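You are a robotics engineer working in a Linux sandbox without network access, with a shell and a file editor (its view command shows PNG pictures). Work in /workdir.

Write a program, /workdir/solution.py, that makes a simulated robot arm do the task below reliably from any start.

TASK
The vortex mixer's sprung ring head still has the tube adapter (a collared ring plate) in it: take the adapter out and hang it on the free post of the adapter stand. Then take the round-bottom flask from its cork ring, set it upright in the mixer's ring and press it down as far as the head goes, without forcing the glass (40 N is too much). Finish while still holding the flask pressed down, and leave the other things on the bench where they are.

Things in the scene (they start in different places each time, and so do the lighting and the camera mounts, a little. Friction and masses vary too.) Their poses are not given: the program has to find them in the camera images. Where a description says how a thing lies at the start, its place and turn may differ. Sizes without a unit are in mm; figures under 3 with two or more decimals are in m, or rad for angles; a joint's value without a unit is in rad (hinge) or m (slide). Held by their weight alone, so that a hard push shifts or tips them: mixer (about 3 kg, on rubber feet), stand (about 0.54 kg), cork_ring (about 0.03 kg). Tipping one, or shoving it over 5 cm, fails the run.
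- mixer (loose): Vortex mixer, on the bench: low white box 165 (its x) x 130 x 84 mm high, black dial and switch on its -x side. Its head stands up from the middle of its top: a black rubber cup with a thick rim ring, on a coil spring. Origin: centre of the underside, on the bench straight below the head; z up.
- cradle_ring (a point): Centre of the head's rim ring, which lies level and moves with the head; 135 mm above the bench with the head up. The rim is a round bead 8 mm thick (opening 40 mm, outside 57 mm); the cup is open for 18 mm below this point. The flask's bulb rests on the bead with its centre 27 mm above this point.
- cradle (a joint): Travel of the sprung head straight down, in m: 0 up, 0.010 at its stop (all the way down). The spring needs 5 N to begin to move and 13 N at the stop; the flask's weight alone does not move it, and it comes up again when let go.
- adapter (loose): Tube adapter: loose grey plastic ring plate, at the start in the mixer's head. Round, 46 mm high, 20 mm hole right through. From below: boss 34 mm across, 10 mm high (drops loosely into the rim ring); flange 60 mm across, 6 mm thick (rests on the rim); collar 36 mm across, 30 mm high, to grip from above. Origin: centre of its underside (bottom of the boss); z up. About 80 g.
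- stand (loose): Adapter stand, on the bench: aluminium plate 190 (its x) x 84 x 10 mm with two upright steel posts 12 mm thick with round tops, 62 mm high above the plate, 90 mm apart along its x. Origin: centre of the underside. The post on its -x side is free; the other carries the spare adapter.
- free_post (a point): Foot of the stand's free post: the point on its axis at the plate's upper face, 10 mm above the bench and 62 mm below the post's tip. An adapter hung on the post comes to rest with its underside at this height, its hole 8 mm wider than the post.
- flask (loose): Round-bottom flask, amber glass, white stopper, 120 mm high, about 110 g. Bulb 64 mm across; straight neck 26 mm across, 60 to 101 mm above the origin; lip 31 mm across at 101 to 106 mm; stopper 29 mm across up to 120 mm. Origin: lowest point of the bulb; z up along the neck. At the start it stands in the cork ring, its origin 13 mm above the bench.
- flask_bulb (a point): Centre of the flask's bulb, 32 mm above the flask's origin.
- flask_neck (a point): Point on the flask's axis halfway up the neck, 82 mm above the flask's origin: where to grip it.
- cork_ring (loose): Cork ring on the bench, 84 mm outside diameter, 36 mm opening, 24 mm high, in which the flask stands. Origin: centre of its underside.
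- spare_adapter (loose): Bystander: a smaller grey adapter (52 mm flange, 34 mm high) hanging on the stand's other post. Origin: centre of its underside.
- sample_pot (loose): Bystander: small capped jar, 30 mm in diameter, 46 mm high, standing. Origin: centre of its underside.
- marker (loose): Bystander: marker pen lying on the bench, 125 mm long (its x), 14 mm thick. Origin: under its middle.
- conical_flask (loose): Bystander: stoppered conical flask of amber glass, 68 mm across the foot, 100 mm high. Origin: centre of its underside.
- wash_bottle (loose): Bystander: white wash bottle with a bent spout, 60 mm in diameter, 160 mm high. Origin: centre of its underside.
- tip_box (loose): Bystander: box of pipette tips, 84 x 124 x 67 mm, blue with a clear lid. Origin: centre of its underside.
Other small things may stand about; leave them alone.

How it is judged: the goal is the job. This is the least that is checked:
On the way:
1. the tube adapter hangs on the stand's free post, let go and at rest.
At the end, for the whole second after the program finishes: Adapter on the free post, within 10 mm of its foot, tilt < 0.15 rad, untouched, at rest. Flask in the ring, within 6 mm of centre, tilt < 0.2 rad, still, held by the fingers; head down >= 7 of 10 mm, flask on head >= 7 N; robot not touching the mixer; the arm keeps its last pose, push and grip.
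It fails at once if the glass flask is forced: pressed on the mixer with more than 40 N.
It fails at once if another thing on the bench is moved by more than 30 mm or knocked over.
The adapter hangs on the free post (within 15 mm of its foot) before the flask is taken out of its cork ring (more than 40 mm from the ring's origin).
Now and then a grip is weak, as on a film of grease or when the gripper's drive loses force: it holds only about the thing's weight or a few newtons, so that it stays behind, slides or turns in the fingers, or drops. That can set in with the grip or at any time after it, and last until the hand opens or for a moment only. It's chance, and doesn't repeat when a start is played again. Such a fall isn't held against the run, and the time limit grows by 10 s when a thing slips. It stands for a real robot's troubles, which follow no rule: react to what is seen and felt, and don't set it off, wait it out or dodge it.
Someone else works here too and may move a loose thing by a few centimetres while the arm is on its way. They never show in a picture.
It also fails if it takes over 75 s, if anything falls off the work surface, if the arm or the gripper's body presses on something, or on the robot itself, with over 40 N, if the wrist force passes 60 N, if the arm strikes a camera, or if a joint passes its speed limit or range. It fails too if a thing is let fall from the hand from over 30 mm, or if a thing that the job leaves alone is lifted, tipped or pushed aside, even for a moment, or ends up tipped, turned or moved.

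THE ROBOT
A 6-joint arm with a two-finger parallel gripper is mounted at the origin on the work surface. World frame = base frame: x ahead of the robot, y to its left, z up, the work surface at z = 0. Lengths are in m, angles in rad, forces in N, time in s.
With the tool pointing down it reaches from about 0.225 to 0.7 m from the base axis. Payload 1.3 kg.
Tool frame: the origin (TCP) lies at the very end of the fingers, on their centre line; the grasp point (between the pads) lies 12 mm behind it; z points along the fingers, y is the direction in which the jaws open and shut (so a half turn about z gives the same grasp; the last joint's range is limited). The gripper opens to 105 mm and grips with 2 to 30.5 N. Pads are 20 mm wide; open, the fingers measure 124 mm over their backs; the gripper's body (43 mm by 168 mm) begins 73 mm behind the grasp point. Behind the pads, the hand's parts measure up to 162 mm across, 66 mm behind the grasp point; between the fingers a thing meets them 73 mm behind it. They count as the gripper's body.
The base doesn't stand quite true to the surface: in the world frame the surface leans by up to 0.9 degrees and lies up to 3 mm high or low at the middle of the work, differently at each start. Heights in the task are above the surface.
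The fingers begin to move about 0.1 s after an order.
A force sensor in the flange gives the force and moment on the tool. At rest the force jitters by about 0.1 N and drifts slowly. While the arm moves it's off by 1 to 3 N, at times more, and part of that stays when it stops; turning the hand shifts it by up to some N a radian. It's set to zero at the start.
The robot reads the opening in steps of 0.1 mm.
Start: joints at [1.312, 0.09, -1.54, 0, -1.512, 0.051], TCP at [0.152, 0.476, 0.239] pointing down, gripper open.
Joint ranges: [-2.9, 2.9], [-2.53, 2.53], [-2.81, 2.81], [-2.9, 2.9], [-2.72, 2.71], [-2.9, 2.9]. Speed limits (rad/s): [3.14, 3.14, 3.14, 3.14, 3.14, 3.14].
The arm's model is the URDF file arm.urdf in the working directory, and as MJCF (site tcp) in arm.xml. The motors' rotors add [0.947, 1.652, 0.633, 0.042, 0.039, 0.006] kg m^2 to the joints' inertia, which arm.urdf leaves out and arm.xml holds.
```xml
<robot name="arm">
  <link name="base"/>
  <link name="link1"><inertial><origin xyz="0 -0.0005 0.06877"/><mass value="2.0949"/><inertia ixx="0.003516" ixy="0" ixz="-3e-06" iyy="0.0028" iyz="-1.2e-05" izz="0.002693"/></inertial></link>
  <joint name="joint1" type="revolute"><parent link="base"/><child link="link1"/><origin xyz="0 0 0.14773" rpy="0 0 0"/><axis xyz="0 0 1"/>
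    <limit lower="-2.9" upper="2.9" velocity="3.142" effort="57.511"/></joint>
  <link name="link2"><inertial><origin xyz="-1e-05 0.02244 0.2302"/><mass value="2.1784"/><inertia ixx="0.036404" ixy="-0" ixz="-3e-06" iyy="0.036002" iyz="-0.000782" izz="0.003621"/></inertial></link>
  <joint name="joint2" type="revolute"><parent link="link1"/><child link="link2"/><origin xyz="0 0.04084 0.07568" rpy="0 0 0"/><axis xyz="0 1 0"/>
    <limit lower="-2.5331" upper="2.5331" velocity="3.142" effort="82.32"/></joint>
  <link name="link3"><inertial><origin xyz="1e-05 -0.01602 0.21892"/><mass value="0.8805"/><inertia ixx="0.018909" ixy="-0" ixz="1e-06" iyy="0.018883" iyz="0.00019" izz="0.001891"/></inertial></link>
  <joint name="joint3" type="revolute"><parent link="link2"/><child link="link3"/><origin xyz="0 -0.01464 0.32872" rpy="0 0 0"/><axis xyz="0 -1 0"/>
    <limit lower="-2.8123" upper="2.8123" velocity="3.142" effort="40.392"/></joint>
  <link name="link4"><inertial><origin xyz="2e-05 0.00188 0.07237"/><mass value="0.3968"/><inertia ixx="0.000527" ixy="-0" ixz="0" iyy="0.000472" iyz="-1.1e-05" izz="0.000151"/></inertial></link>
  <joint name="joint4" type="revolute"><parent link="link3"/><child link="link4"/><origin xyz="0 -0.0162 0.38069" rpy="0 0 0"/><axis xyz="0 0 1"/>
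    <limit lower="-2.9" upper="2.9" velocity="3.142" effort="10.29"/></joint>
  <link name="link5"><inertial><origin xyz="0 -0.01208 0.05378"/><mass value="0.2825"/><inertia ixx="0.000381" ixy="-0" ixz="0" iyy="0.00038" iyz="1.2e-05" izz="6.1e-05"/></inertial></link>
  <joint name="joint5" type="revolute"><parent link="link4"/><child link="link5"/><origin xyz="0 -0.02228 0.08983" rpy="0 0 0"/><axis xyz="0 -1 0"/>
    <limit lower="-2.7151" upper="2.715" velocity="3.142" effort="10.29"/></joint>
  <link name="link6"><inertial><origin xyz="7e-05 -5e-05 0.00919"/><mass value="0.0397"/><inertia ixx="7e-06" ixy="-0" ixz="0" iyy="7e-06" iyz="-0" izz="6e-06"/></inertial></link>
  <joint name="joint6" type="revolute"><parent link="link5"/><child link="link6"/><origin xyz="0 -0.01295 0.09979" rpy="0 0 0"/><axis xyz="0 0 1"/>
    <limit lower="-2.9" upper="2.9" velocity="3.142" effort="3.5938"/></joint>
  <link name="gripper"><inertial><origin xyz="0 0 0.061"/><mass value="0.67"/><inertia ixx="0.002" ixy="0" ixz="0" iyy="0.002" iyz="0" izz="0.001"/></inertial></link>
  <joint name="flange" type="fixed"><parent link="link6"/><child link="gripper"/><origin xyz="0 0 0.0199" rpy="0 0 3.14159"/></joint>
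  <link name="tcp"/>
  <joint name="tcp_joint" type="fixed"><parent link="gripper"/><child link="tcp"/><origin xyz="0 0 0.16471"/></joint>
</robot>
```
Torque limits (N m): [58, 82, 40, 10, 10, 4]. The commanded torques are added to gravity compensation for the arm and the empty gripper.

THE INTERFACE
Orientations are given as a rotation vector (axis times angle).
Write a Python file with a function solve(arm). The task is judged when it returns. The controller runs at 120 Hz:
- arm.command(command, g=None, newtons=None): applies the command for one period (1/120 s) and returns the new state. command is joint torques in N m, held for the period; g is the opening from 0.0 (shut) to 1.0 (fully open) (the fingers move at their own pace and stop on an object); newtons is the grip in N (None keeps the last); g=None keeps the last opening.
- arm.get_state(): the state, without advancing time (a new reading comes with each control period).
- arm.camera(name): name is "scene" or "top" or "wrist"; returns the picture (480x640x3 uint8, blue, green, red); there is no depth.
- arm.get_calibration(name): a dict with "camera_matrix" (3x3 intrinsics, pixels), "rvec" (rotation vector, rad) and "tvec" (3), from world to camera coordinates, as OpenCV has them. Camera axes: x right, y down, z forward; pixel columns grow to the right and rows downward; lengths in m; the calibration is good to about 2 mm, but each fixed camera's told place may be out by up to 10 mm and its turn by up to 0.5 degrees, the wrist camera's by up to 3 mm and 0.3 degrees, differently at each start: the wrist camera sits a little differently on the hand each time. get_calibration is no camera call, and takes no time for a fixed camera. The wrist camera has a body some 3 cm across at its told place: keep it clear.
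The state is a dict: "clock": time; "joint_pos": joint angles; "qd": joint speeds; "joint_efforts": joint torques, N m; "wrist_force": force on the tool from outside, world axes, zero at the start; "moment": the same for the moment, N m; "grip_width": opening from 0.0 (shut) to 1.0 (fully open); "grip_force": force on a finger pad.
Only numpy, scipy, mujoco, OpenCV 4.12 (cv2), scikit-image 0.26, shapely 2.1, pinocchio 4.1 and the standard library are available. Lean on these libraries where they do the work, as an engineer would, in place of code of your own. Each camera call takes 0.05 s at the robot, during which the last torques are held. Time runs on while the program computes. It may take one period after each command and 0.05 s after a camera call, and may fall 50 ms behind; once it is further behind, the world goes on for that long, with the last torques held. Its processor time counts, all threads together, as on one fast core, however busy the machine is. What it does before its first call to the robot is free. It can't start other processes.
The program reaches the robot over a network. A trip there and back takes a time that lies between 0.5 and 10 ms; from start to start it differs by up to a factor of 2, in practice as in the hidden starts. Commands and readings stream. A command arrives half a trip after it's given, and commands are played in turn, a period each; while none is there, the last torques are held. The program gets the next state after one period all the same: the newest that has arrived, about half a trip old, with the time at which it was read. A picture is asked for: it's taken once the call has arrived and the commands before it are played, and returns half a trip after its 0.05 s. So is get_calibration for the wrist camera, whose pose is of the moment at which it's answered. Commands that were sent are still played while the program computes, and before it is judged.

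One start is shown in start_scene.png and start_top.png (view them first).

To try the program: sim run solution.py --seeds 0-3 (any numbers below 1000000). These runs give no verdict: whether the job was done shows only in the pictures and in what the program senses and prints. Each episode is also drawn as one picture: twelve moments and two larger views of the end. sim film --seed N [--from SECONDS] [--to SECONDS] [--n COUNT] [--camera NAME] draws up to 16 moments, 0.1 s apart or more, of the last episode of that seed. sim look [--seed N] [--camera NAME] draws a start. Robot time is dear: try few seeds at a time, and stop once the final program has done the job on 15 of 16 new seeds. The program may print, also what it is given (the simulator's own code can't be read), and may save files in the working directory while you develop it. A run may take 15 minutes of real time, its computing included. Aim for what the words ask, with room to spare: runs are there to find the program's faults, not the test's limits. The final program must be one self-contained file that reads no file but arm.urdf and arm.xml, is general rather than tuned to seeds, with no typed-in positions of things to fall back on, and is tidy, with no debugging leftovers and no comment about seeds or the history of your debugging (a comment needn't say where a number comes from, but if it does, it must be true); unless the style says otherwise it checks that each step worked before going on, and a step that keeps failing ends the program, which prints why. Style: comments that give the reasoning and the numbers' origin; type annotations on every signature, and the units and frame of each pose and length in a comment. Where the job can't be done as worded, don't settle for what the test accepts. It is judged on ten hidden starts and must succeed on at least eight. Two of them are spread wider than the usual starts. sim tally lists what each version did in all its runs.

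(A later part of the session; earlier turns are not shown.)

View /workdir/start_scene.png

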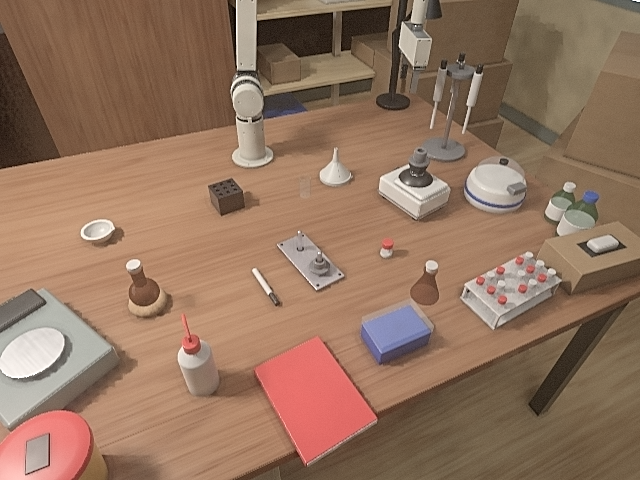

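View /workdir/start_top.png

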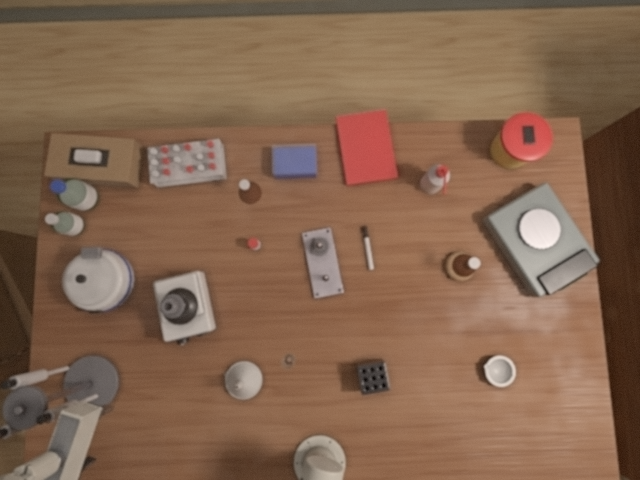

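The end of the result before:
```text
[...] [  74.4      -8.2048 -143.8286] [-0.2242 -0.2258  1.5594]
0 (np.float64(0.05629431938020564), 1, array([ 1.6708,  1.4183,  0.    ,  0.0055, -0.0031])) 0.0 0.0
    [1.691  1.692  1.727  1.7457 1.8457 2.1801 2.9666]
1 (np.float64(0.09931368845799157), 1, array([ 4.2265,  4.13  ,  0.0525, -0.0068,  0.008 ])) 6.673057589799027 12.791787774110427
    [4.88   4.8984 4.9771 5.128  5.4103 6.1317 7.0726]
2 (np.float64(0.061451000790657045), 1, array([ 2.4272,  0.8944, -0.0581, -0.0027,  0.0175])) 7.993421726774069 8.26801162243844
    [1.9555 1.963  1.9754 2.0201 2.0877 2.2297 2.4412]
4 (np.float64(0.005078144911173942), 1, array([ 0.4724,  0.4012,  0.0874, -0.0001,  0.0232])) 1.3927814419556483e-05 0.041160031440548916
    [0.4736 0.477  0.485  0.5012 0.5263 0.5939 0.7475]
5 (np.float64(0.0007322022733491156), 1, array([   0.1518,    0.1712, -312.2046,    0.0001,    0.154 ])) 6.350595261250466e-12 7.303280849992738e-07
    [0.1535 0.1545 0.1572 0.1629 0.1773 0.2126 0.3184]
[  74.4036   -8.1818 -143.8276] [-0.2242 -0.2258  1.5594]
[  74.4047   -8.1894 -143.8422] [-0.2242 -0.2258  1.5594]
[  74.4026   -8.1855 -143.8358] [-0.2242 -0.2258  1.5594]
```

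```bash
cd /workdir; cat > dev/measure.py <<'E'
import numpy as np, cv2, pickle, glob, mujoco, sys
from scipy.optimize import least_squares
from scipy.spatial.transform import Rotation as Rot
from scipy.ndimage import map_coordinates
sys.path.insert(0,'dev'); from coarse import *
np.set_printoptions(precision=2,suppress=True,linewidth=200)
def corr(v,h):
    return View(v.image,v.K,v.R@Rot.from_rotvec(h[3:]).as_matrix(),v.p+v.R@h[:3])
def circ(c,r,n=48):
    a=np.arange(n)*2*np.pi/n; u=np.c_[np.cos(a),np.sin(a),0*a]; return c+r*u,u
def match(v,L,P,N,sign,rng):
    T=np.cross([0,0,1],N); x=v.project(P); t=v.project(P+1e-4*T)-x; n=np.c_[t[:,1],-t[:,0]]; n/=np.linalg.norm(n,axis=1)[:,None]
    n*=np.sign(((v.project(P+1e-4*N)-x)*n).sum(1))[:,None]
    s=np.arange(-rng,rng+.1,.5); q=x[:,None]+s[None,:,None]*n[:,None]
    pr=map_coordinates(L,[q[...,1],q[...,0]],order=1,mode='nearest'); g=np.gradient(pr,axis=1); g=abs(g) if sign==0 else g*sign
    i=g[:,1:-1].argmax(1)+1; k=np.arange(len(x)); a,b,c=g[k,i-1],g[k,i],g[k,i+1]
    o=s[i]+.5*np.clip(.5*(a-c)/np.minimum(a-2*b+c,-1e-9),-.5,.5)
    return x+o[:,None]*n,n
for f in sorted(glob.glob('data/p1*')):
    shots,L,M,F,S=pickle.load(open(f,'rb'))
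    V=[mkview(s[2],s[3]) for s in shots if s[0]=='mixer']
    LL=[cv2.GaussianBlur(cv2.cvtColor(v.image,6).astype(np.float32),(0,0),.8) for v in V]
    # xyz of adapter origin, handeye, dome r, dome z rel, flange r, collar r, hole r
    x0=np.r_[M,.129,np.zeros(6),.045,-.035,.03,.018,.01,0,0]; x=x0.copy()
    sig=np.r_[1,1,1,.002,.002,.002,.003,.003,.003,1,1,.0002,.0002,.0002,.001,.001]
    def mod(x): return [(*circ(x[:3]+[x[14],x[15],x[10]],x[9]),1),(*circ(x[:3]+[0,0,.016],x[11]),-1),(*circ(x[:3]+[0,0,.046],x[12]),0),(*circ(x[:3]+[0,0,.046],x[13]),1)]
    for it,rng in enumerate((25,15,8,6,4,3,3,2)):
        use=1 if it<2 else 4
        ms=[[match(corr(v,x[3:9]),l,*m,rng) for m in mod(x)[:use]] for v,l in zip(V,LL)]
        def res(x): return np.concatenate([((corr(v,x[3:9]).project(m[0])-a)*n).sum(1) for v,mm in zip(V,ms) for m,(a,n) in zip(mod(x),mm)]+[(x-x0)/sig]+([[(x[2]-.129)*1e3,(x[10]+.035)*1e3]] if it<2 else []))
        x=least_squares(res,x,loss='soft_l1',f_scale=.5,x_scale=1e-3).x
    print(x*1e3); r=res(x)[:-16].reshape(4,4,48); print(np.median(abs(r),axis=2))
    ims=[]
    for v in V:
        v=corr(v,x[3:9]); im=cv2.resize(v.image,None,fx=3,fy=3,interpolation=cv2.INTER_CUBIC)
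        for m in mod(x):
            for p in v.project(m[0]): cv2.circle(im,tuple(((p+.5)*3-.5).round().astype(int).tolist()),1,(0,255,0),-1)
        c=(v.project(x[:3])*3).astype(int); ims.append(im[c[1]-270:c[1]+230,c[0]-250:c[0]+250])
    cv2.imwrite(f'/tmp/f{f[-7:-4]}.png',np.hstack(ims))
cv2.imwrite('/tmp/m.png',np.vstack([cv2.imread('/tmp/f450.png'),cv2.imread('/tmp/f570.png')]))
E
python dev/measure.py
```

View /tmp/m.png

```text
[ 453.81 -167.91  123.52   -0.9     1.31    0.47   -1.65    1.63   -0.97   48.89  -44.39   29.8    17.12   10.11   -1.38    0.18]
[[0.14 0.29 0.61 0.26]
 [0.24 0.37 0.47 0.13]
 [0.3  0.48 0.82 0.53]
 [0.23 1.36 0.58 0.32]]
[575.96  78.49 128.07  -0.    -0.16  -0.11  -1.3    1.77   2.8   48.86 -43.68  29.76  16.9   10.24  -1.72  -0.75]
[[0.18 0.48 0.75 0.24]
 [0.23 0.32 0.9  0.32]
 [0.27 0.35 0.94 0.33]
 [0.32 1.6  0.77 0.35]]
```

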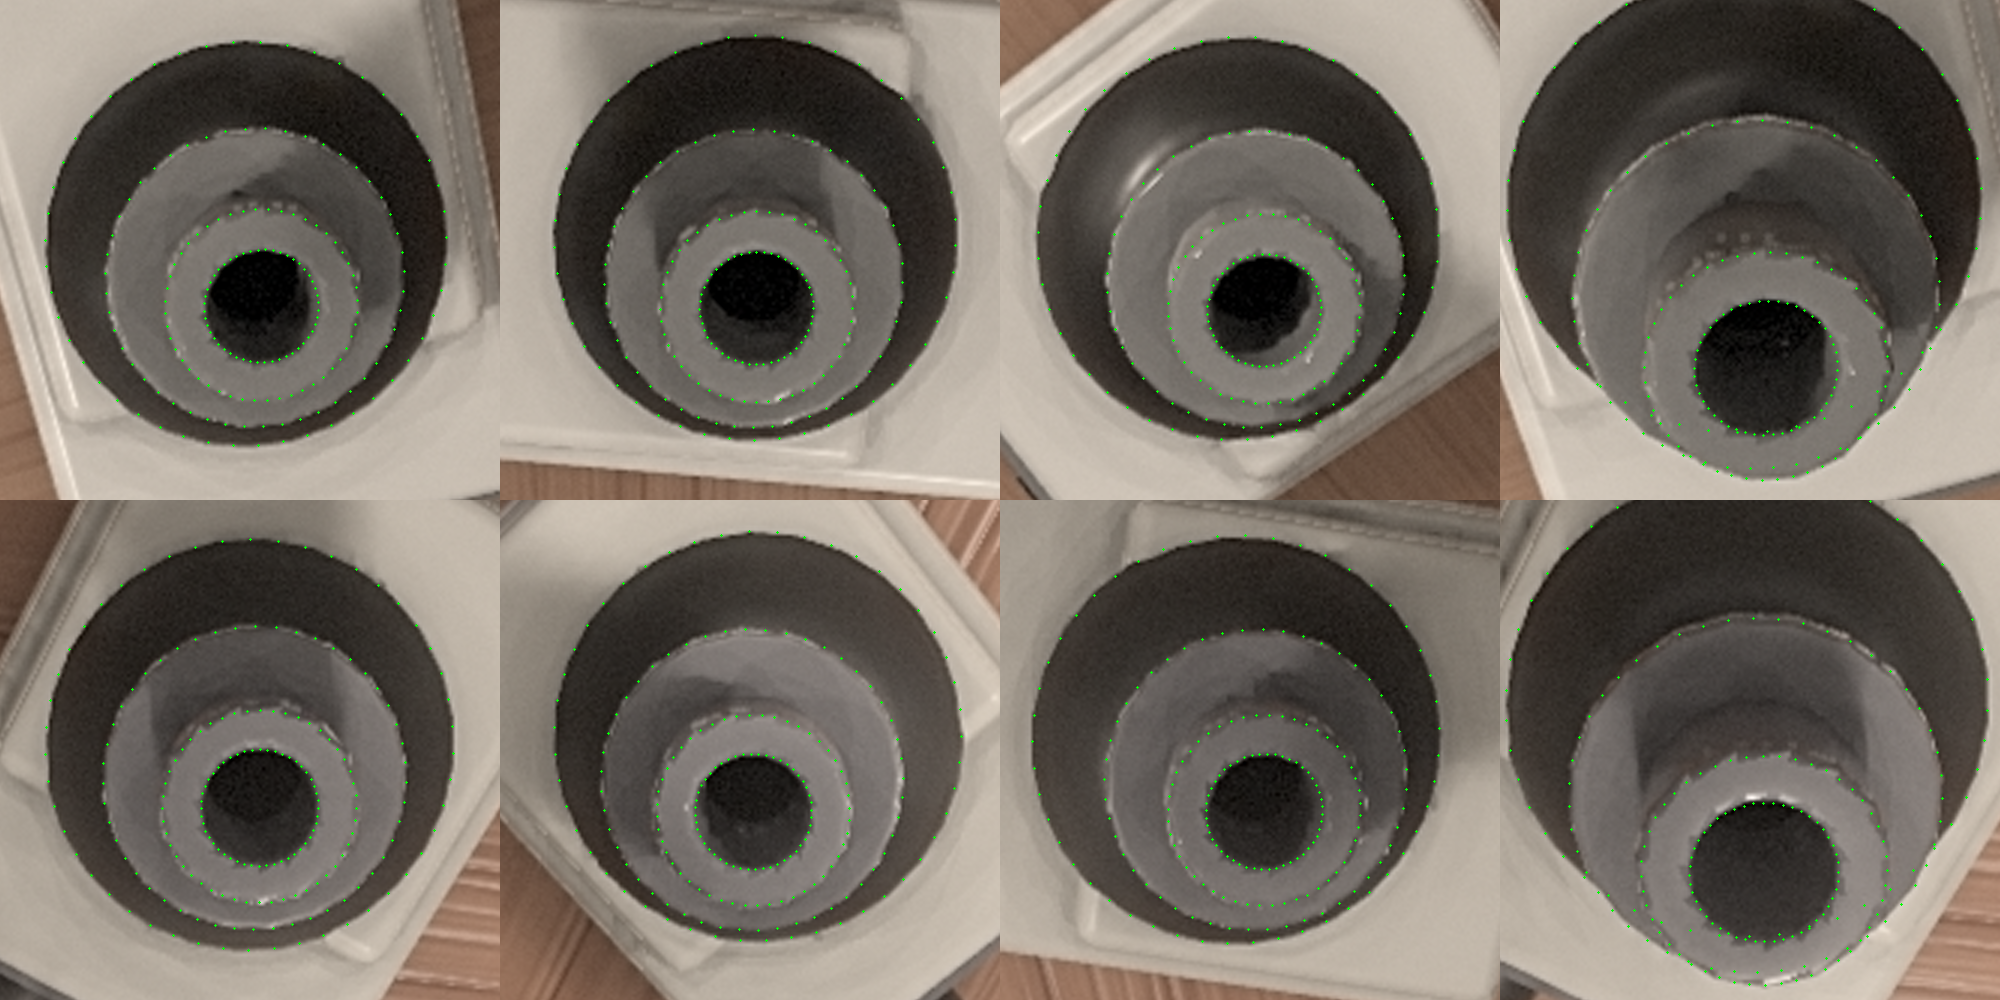

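```bash
cd /workdir; cat > dev/p_head.py <<'E'
"""Hang the mixer's tube adapter on the stand, then press the round flask into the mixer's head.

The top camera says roughly where things are. Just before each approach the wrist camera
measures the thing again, by fitting its known outline to the edges in the picture, so it
does not matter if someone has moved it. Every step is checked by touch or by sight; a
failed check raises Setback, and that half of the job is taken up again from what is seen.

Units are m, rad, N and s throughout. Frames:
  world  the robot's base frame, z up
  tool   origin at the fingertips (TCP), z along the fingers, y along the jaws' travel
  thing  origin and axes as in the task's description of that thing
  camera x right, y down, z forward
"""
from __future__ import annotations

from collections.abc import Callable, Sequence
from dataclasses import dataclass, replace
from typing import Any

import cv2
import mujoco
import numpy as np
from scipy.ndimage import map_coordinates
from scipy.optimize import least_squares

Array = np.ndarray
UP = np.array([0.0, 0.0, 1.0])


class Setback(Exception):
    """A step did not pass its check; the message says why."""


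# ---------------------------------------------------------------------------------------
# Geometry
# ---------------------------------------------------------------------------------------

def rotation(rotvec: Array) -> Array:
    """Rotation matrix of a rotation vector (rad)."""
    return cv2.Rodrigues(np.asarray(rotvec, float))[0]


def heading(yaw: float) -> Array:
    """Level unit vector, world frame, at `yaw` (rad) from the x axis."""
    return np.array([np.cos(yaw), np.sin(yaw), 0.0])


def bearing(vector: Array) -> float:
    """Angle (rad) from the x axis to the level part of a world vector."""
    return float(np.arctan2(vector[1], vector[0]))


def level_distance(a: Array, b: Array) -> float:
    """Distance (m) between two world points as seen from above."""
    return float(np.linalg.norm((a - b)[:2]))


def at_height(point: Array, z: float) -> Array:
    """The world point (m) at height `z` straight above or below `point`."""
    return np.array([point[0], point[1], z])


@dataclass(frozen=True)
class Pose:
    """A frame's origin `p` (m) and axes `R` (columns), both in its parent frame."""
    p: Array
    R: Array

    def __matmul__(self, child: Pose) -> Pose:
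        return Pose(self.p + self.R @ child.p, self.R @ child.R)

    def inverse(self) -> Pose:
        return Pose(-self.R.T @ self.p, self.R.T)

    def to_parent(self, points: Array) -> Array:
        return points @ self.R.T + self.p

    def to_local(self, points: Array) -> Array:
        return (points - self.p) @ self.R

    def nudged(self, step: Array) -> Pose:
        """Shifted by step[:3] (m) and turned about its origin by step[3:] (rad), parent axes."""
        return Pose(self.p + step[:3], rotation(step[3:]) @ self.R)

    def along(self, z: float) -> Array:
        """The point `z` (m) along the frame's own z axis, in the parent frame."""
        return self.p + z * self.R[:, 2]

    @property
    def tilt(self) -> float:
        """Angle (rad) between the frame's z axis and the parent's."""
        return float(np.arccos(np.clip(self.R[2, 2], -1.0, 1.0)))


def upright(point: Array, yaw: float = 0.0) -> Pose:
    """World pose of a thing that stands at `point` (m), turned by `yaw` (rad)."""
    return Pose(np.asarray(point, float), rotation(yaw * UP))


def hand_down(point: Array, yaw: float) -> Pose:
    """World pose of the tool pointing down at `point` (m), its camera side towards `yaw` (rad)."""
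    return Pose(point, rotation(yaw * UP) @ np.diag([1.0, -1.0, -1.0]))


E
cat > dev/p_robot.py <<'E'
# ---------------------------------------------------------------------------------------
# Arm and gripper
# ---------------------------------------------------------------------------------------

DT = 1 / 120                 # s, control period
FULL_OPENING = 0.105         # m
# Joint friction, fitted to the torques of free test moves. Joint 4 hardly turned in those
# and takes the figures of joint 5, which has the same torque rating.
DRY_FRICTION = np.array([1.67, 4.85, 1.95, 0.47, 0.47, 0.152])       # N m
VISCOUS_FRICTION = np.array([1.44, 4.0, 0.87, 0.40, 0.40, 0.171])    # N m s/rad
TORQUE_LIMIT = np.array([57.0, 82.0, 40.0, 10.0, 10.0, 3.5])         # N m
BANDWIDTH = 20.0             # rad/s, low enough to stay well damped with 20 ms in the loop
LAG = 1.5 * DT               # s, typical age of a reading when the answer to it takes effect
JOINT_SPEED = 1.7            # rad/s, planned peak: a little over half the limit
JOINT_MARGIN = 0.08          # rad, kept free at each end of a joint's range
SHOULDER = np.array([0.0, 0.0, 0.2234])    # m, world; from arm.urdf like the next two
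HAND_LENGTH = 0.2844         # m, from joint 5 to the TCP
STRETCH = 0.785              # m, shoulder to joint 5; the elbow is straight at 0.799
BUMP_FORCE = 12.0            # N, well over the sensor's 1 to 3 N error while moving


class Robot:
    """Torque control of the arm along straight tool paths, and the gripper."""

    def __init__(self, arm: Any) -> None:
        self.arm = arm
        self.model = mujoco.MjModel.from_xml_path("arm.xml")
        self.model.opt.gravity[:] = 0.0      # the robot adds gravity compensation itself
        self.model.opt.disableflags |= mujoco.mjtDisableBit.mjDSBL_CONSTRAINT
        self.data = mujoco.MjData(self.model)
        self.state = arm.get_state()
        self.q_goal = np.array(self.state["joint_pos"])      # rad
        self.qd_goal = np.zeros(6)                           # rad/s
        self.goal = self.kinematics(self.q_goal)             # tool pose being tracked, world
        self.error_sum = np.zeros(6)                         # rad s
        self.force = np.array(self.state["wrist_force"])     # N, world, smoothed
        self.push = np.zeros(3)                              # N, world, fed forward at the TCP
        self.opening_goal = FULL_OPENING                     # m
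        self.grip_goal = 20.0                                # N

    @property
    def clock(self) -> float:
        return float(self.state["clock"])

    @property
    def tool(self) -> Pose:
        """Measured tool pose, world frame."""
        return self.kinematics(self.state["joint_pos"])

    @property
    def opening(self) -> float:
        """Measured gap between the pads (m)."""
        return float(self.state["grip_width"]) * FULL_OPENING

    def kinematics(self, q: Array) -> Pose:
        """Tool pose, world frame, at joint angles `q` (rad)."""
        self.data.qpos[:] = q
        mujoco.mj_kinematics(self.model, self.data)
        return Pose(self.data.site_xpos[0].copy(), self.data.site_xmat[0].reshape(3, 3).copy())

    def jacobian(self) -> Array:
        """TCP Jacobian (linear rows, then angular) at the angles last given to kinematics."""
        jacobian = np.zeros((6, 6))
        mujoco.mj_comPos(self.model, self.data)
        mujoco.mj_jacSite(self.model, self.data, jacobian[:3], jacobian[3:], 0)
        return jacobian

    def joint_angles(self, tool: Pose, q: Array) -> Array:
        """Joint angles (rad) near `q` that give the world pose `tool`, by Newton's method."""
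        for _ in range(30):
            now = self.kinematics(q)
            turn = tool.R @ now.R.T
            error = np.r_[tool.p - now.p, (turn - turn.T)[[2, 0, 1], [1, 2, 0]] / 2]
            if np.abs(error).max() < 1e-7:
                return q
            step = np.linalg.solve(self.jacobian(), error)
            q = q + step / max(1.0, np.abs(step).max() / 0.3)
        raise Setback(f"the hand cannot reach {tool.p.round(3)}")

    def send(self, torque: Array) -> None:
        """Apply joint torques (N m) for one period."""
        self.state = self.arm.command(np.clip(torque, -TORQUE_LIMIT, TORQUE_LIMIT),
                                      self.opening_goal / FULL_OPENING, self.grip_goal)
        self.force += 0.35 * (np.asarray(self.state["wrist_force"]) - self.force)

    def track(self, goal: Pose) -> None:
        """One period of computed-torque control towards the world tool pose `goal`."""
        q_goal = self.joint_angles(goal, self.q_goal)
        torque = self.jacobian()[:3].T @ self.push
        qd_goal = (q_goal - self.q_goal) / DT
        qdd_goal = np.clip((qd_goal - self.qd_goal) / DT, -12.0, 12.0)
        self.goal, self.q_goal, self.qd_goal = goal, q_goal, qd_goal

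        q, qd = np.asarray(self.state["joint_pos"]), np.asarray(self.state["qd"])
        error = q_goal - (q + LAG * qd)
        self.error_sum = np.clip(self.error_sum + error * DT, -0.002, 0.002)
        self.data.qpos[:], self.data.qvel[:] = q, qd_goal
        self.data.qacc[:] = (qdd_goal + BANDWIDTH ** 2 * (error + 3.0 * self.error_sum)
                             + 1.4 * BANDWIDTH * (qd_goal - qd))
        mujoco.mj_inverse(self.model, self.data)
        # Dry friction is cancelled in the direction of travel or, at rest, of the error.
        # Cancelling a little less than all of it means this term cannot make a joint hunt.
        direction = np.clip(qd_goal / 0.004 + error / 0.0004, -1.0, 1.0)
        friction = 0.93 * DRY_FRICTION * direction + VISCOUS_FRICTION * qd_goal
        self.send(torque + self.data.qfrc_inverse + friction)

    def hold(self, seconds: float) -> None:
        for _ in range(round(seconds / DT)):
            self.track(self.goal)

    def rest(self) -> None:
        """Settle, then leave the arm to its joint friction, so that it stays put unattended."""
        for period in range(round(0.5 / DT)):
            self.track(self.goal)
            if period >= 6 and np.abs(self.state["qd"]).max() < 0.006:
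                break
        self.kinematics(self.q_goal)
        self.error_sum[:] = 0.0
        for _ in range(2):
            self.send(self.jacobian()[:3].T @ self.push)

    def plan(self, goal: Pose, q: Array) -> tuple[Callable[[float], Pose], Array]:
        """Straight path from joint angles `q` (rad) to the world pose `goal`.

        Returns the tool pose as a function of progress (0 to 1), and the joint angles at
        evenly spaced points. The hand turns the way round that keeps the joints in range.
        """
        start = self.kinematics(q)
        short = cv2.Rodrigues(goal.R @ start.R.T)[0].ravel()
        angle = np.linalg.norm(short)
        for turn in [short, short * (1 - 2 * np.pi / angle)] if angle > 0.5 else [short]:
            def path(s: float, turn: Array = turn) -> Pose:
                return start.nudged(s * np.r_[goal.p - start.p, turn])
            angles = [q]
            for s in np.linspace(0.0, 1.0, 13)[1:]:
                angles.append(self.joint_angles(path(s), angles[-1]))
            if np.all(np.abs(angles) < self.model.jnt_range[:, 1] - JOINT_MARGIN):
                return path, np.array(angles)
        raise Setback(f"a joint would leave its range on the way to {goal.p.round(3)}")

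    def move(self, goal: Pose, speed: float = 0.6, limit: float = BUMP_FORCE) -> None:
        """Go straight to the world pose `goal`, at up to `speed` (m/s), with minimum jerk.

        Gives up if the force on the hand changes by more than `limit` (N).
        """
        path, angles = self.plan(goal, self.q_goal)
        length = np.linalg.norm(goal.p - self.goal.p)
        sweep = np.abs(np.diff(angles, axis=0)).max() * (len(angles) - 1)
        # A minimum-jerk move peaks at 1.875 length / T in speed and 5.77 length / T^2 in
        # acceleration, which is kept to 2 m/s^2 for the tool and 8 rad/s^2 for a joint.
        duration = max(0.2, 1.875 * length / speed, 1.875 * sweep / JOINT_SPEED,
                       np.sqrt(5.77 * length / 2.0), np.sqrt(5.77 * sweep / 8.0))
        baseline = self.force.copy()
        for u in np.linspace(0.0, 1.0, int(duration / DT) + 2)[1:]:
            self.track(path(u ** 3 * (10 - 15 * u + 6 * u * u)))
            if np.linalg.norm(self.force - baseline) > limit:
                self.halt()
                raise Setback(f"the hand met something at {self.tool.p.round(3)}")
            baseline += (self.force - baseline) * DT / 1.0      # follows the sensor's drift

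    def halt(self) -> None:
        """Stop where the arm is, rather than where it was meant to be."""
        self.q_goal = np.array(self.state["joint_pos"])
        self.goal = self.kinematics(self.q_goal)
        self.qd_goal = np.zeros(6)
        self.error_sum[:] = 0.0
        self.hold(0.1)

    def shift(self, offset: Array, speed: float = 0.3, limit: float = BUMP_FORCE) -> None:
        """Move by `offset` (m, world) without turning."""
        self.move(Pose(self.goal.p + offset, self.goal.R), speed, limit)

    def feel_down(self, distance: float, speed: float, touch: float) -> bool:
        """Sink by up to `distance` (m) at `speed` (m/s); stop and say so on `touch` (N)."""
        baseline, start = self.force[2], self.goal
        for period in range(int(distance / speed / DT)):
            self.track(Pose(start.p - UP * speed * DT * period, start.R))
            if self.force[2] - baseline > touch:
                self.halt()
                return True
        return False

    def set_jaws(self, opening: float, newtons: float) -> None:
        """Order an opening (m) and a grip (N), and wait until the fingers have stopped."""
        self.opening_goal, self.grip_goal = opening, newtons
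        self.hold(0.25)      # the fingers start after 0.1 s, and slowly
        for _ in range(30):
            before = self.opening
            self.hold(0.05)
            if abs(self.opening - before) < 0.0002:
                break


def within_reach(tool: Pose) -> Pose:
    """The world pose `tool`, drawn in towards the base if the elbow would be near straight."""
    wrist = tool.along(-HAND_LENGTH) - SHOULDER
    excess = np.hypot(*wrist[:2]) - np.sqrt(max(STRETCH ** 2 - wrist[2] ** 2, 0.0))
    return Pose(tool.p - max(excess, 0.0) * heading(bearing(wrist)), tool.R)


E
cat > dev/ctl.py <<'E'
import sys,types,collections
m_=types.ModuleType('s'); sys.modules['s']=m_
exec(open('dev/p_head.py').read()+open('dev/p_robot.py').read(),m_.__dict__)
from s import *
import s as S
class Fake:
    def __init__(s,delay,fs=1):
        s.m=mujoco.MjModel.from_xml_path('arm.xml'); s.m.opt.gravity[:]=0; s.m.opt.timestep=1/600; s.m.dof_frictionloss[:]=DRY_FRICTION*fs; s.m.dof_damping[:]=VISCOUS_FRICTION
        s.m.dof_solimp[:,:2]=[.9999,.9999]; s.m.dof_solref[:,0]=.004
        s.d=mujoco.MjData(s.m); s.d.qpos[:]=[1.312,0.09,-1.54,0,-1.512,0.051]; s.Q=collections.deque([np.zeros(6)]*delay); s.log=[]
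    def get_state(s): return dict(clock=s.d.time,joint_pos=s.d.qpos+np.random.randn(6)*1e-5,qd=s.d.qvel+np.random.randn(6)*1e-3,wrist_force=np.zeros(3),grip_width=1)
    def command(s,t,g,n):
        s.Q.append(t); s.d.qfrc_applied[:]=s.Q.popleft()
        for i in range(5): mujoco.mj_step(s.m,s.d)
        mujoco.mj_kinematics(s.m,s.d); s.log.append(np.r_[s.d.site_xpos[0],s.d.qvel]); return s.get_state()
np.set_printoptions(precision=2,suppress=True,linewidth=200)
for delay,fs in((0,1),(1,1),(2,1),(1,.85),(2,.85),(1,1.2)):
    a=Fake(delay,fs); r=Robot(a); out=[]
    for p,y,sp in [([.3,.3,.28],.8,.6),([.5,-.35,.26],-.6,.6),([.5,-.35,.26],.7,.6),([.503,-.35,.26],.7,.6),([.503,-.35,.16],.7,.1),([.66,.1,.26],0,.6)]:
        g=hand_down(np.array(p),y); n=len(a.log); p0=r.goal.p; r.move(g,sp); t=r.clock; r.rest()
        L=np.array(a.log[n:]); u=(g.p-p0)/(np.linalg.norm(g.p-p0)+1e-9); e=L[:,:3]-p0; e-=np.outer(e@u,u)
        out.append('%.2f/%.2f/%.2fs'%(np.linalg.norm(r.tool.p-g.p)*1e3,np.linalg.norm(e,axis=1).max()*1e3,r.clock-t))
    r.hold(1); print(delay,fs,out,abs(np.array(a.log)[:,3:]).max(),abs(np.array(a.log)[-30:,3:]).max(0),r.clock)
E
python dev/ctl.py
```

```text
0 1 ['0.21/0.59/0.26s', '0.16/0.33/0.07s', '0.16/0.16/0.08s', '0.18/0.21/0.08s', '0.17/0.30/0.08s', '0.11/0.32/0.08s'] 1.6819566412157465 [0. 0. 0. 0. 0. 0.] 10.008333333334084
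1 1 ['0.22/0.58/0.24s', '0.15/0.36/0.07s', '0.16/0.16/0.08s', '0.14/0.21/0.08s', '0.15/0.29/0.08s', '0.11/0.36/0.08s'] 1.6871466926955736 [0. 0. 0. 0. 0. 0.] 9.98333333333408
2 1 ['0.28/0.59/0.17s', '0.17/0.44/0.07s', '0.15/0.16/0.10s', '0.16/0.19/0.08s', '0.12/0.29/0.08s', '0.12/0.41/0.08s'] 1.6936350830689744 [0. 0. 0. 0. 0. 0.] 9.941666666667407
1 0.85 ['0.14/0.36/0.11s', '0.14/1.12/0.07s', '0.09/0.14/0.08s', '0.13/0.21/0.08s', '0.13/0.28/0.08s', '0.08/0.53/0.08s'] 1.680581084831271 [0. 0. 0. 0. 0. 0.] 9.850000000000726
2 0.85 ['0.09/0.40/0.13s', '0.11/1.18/0.07s', '0.11/0.12/0.11s', '0.08/0.22/0.08s', '0.12/0.27/0.08s', '0.11/0.71/0.09s'] 1.68651858693773 [0. 0. 0. 0. 0. 0.] 9.916666666667403
1 1.2 ['0.32/0.97/0.29s', '0.29/1.98/0.07s', '0.27/0.29/0.08s', '0.60/0.55/0.08s', '0.17/1.22/0.08s', '0.12/1.09/0.08s'] 1.6878503696437341 [0. 0. 0. 0. 0. 0.] 10.041666666667423
```

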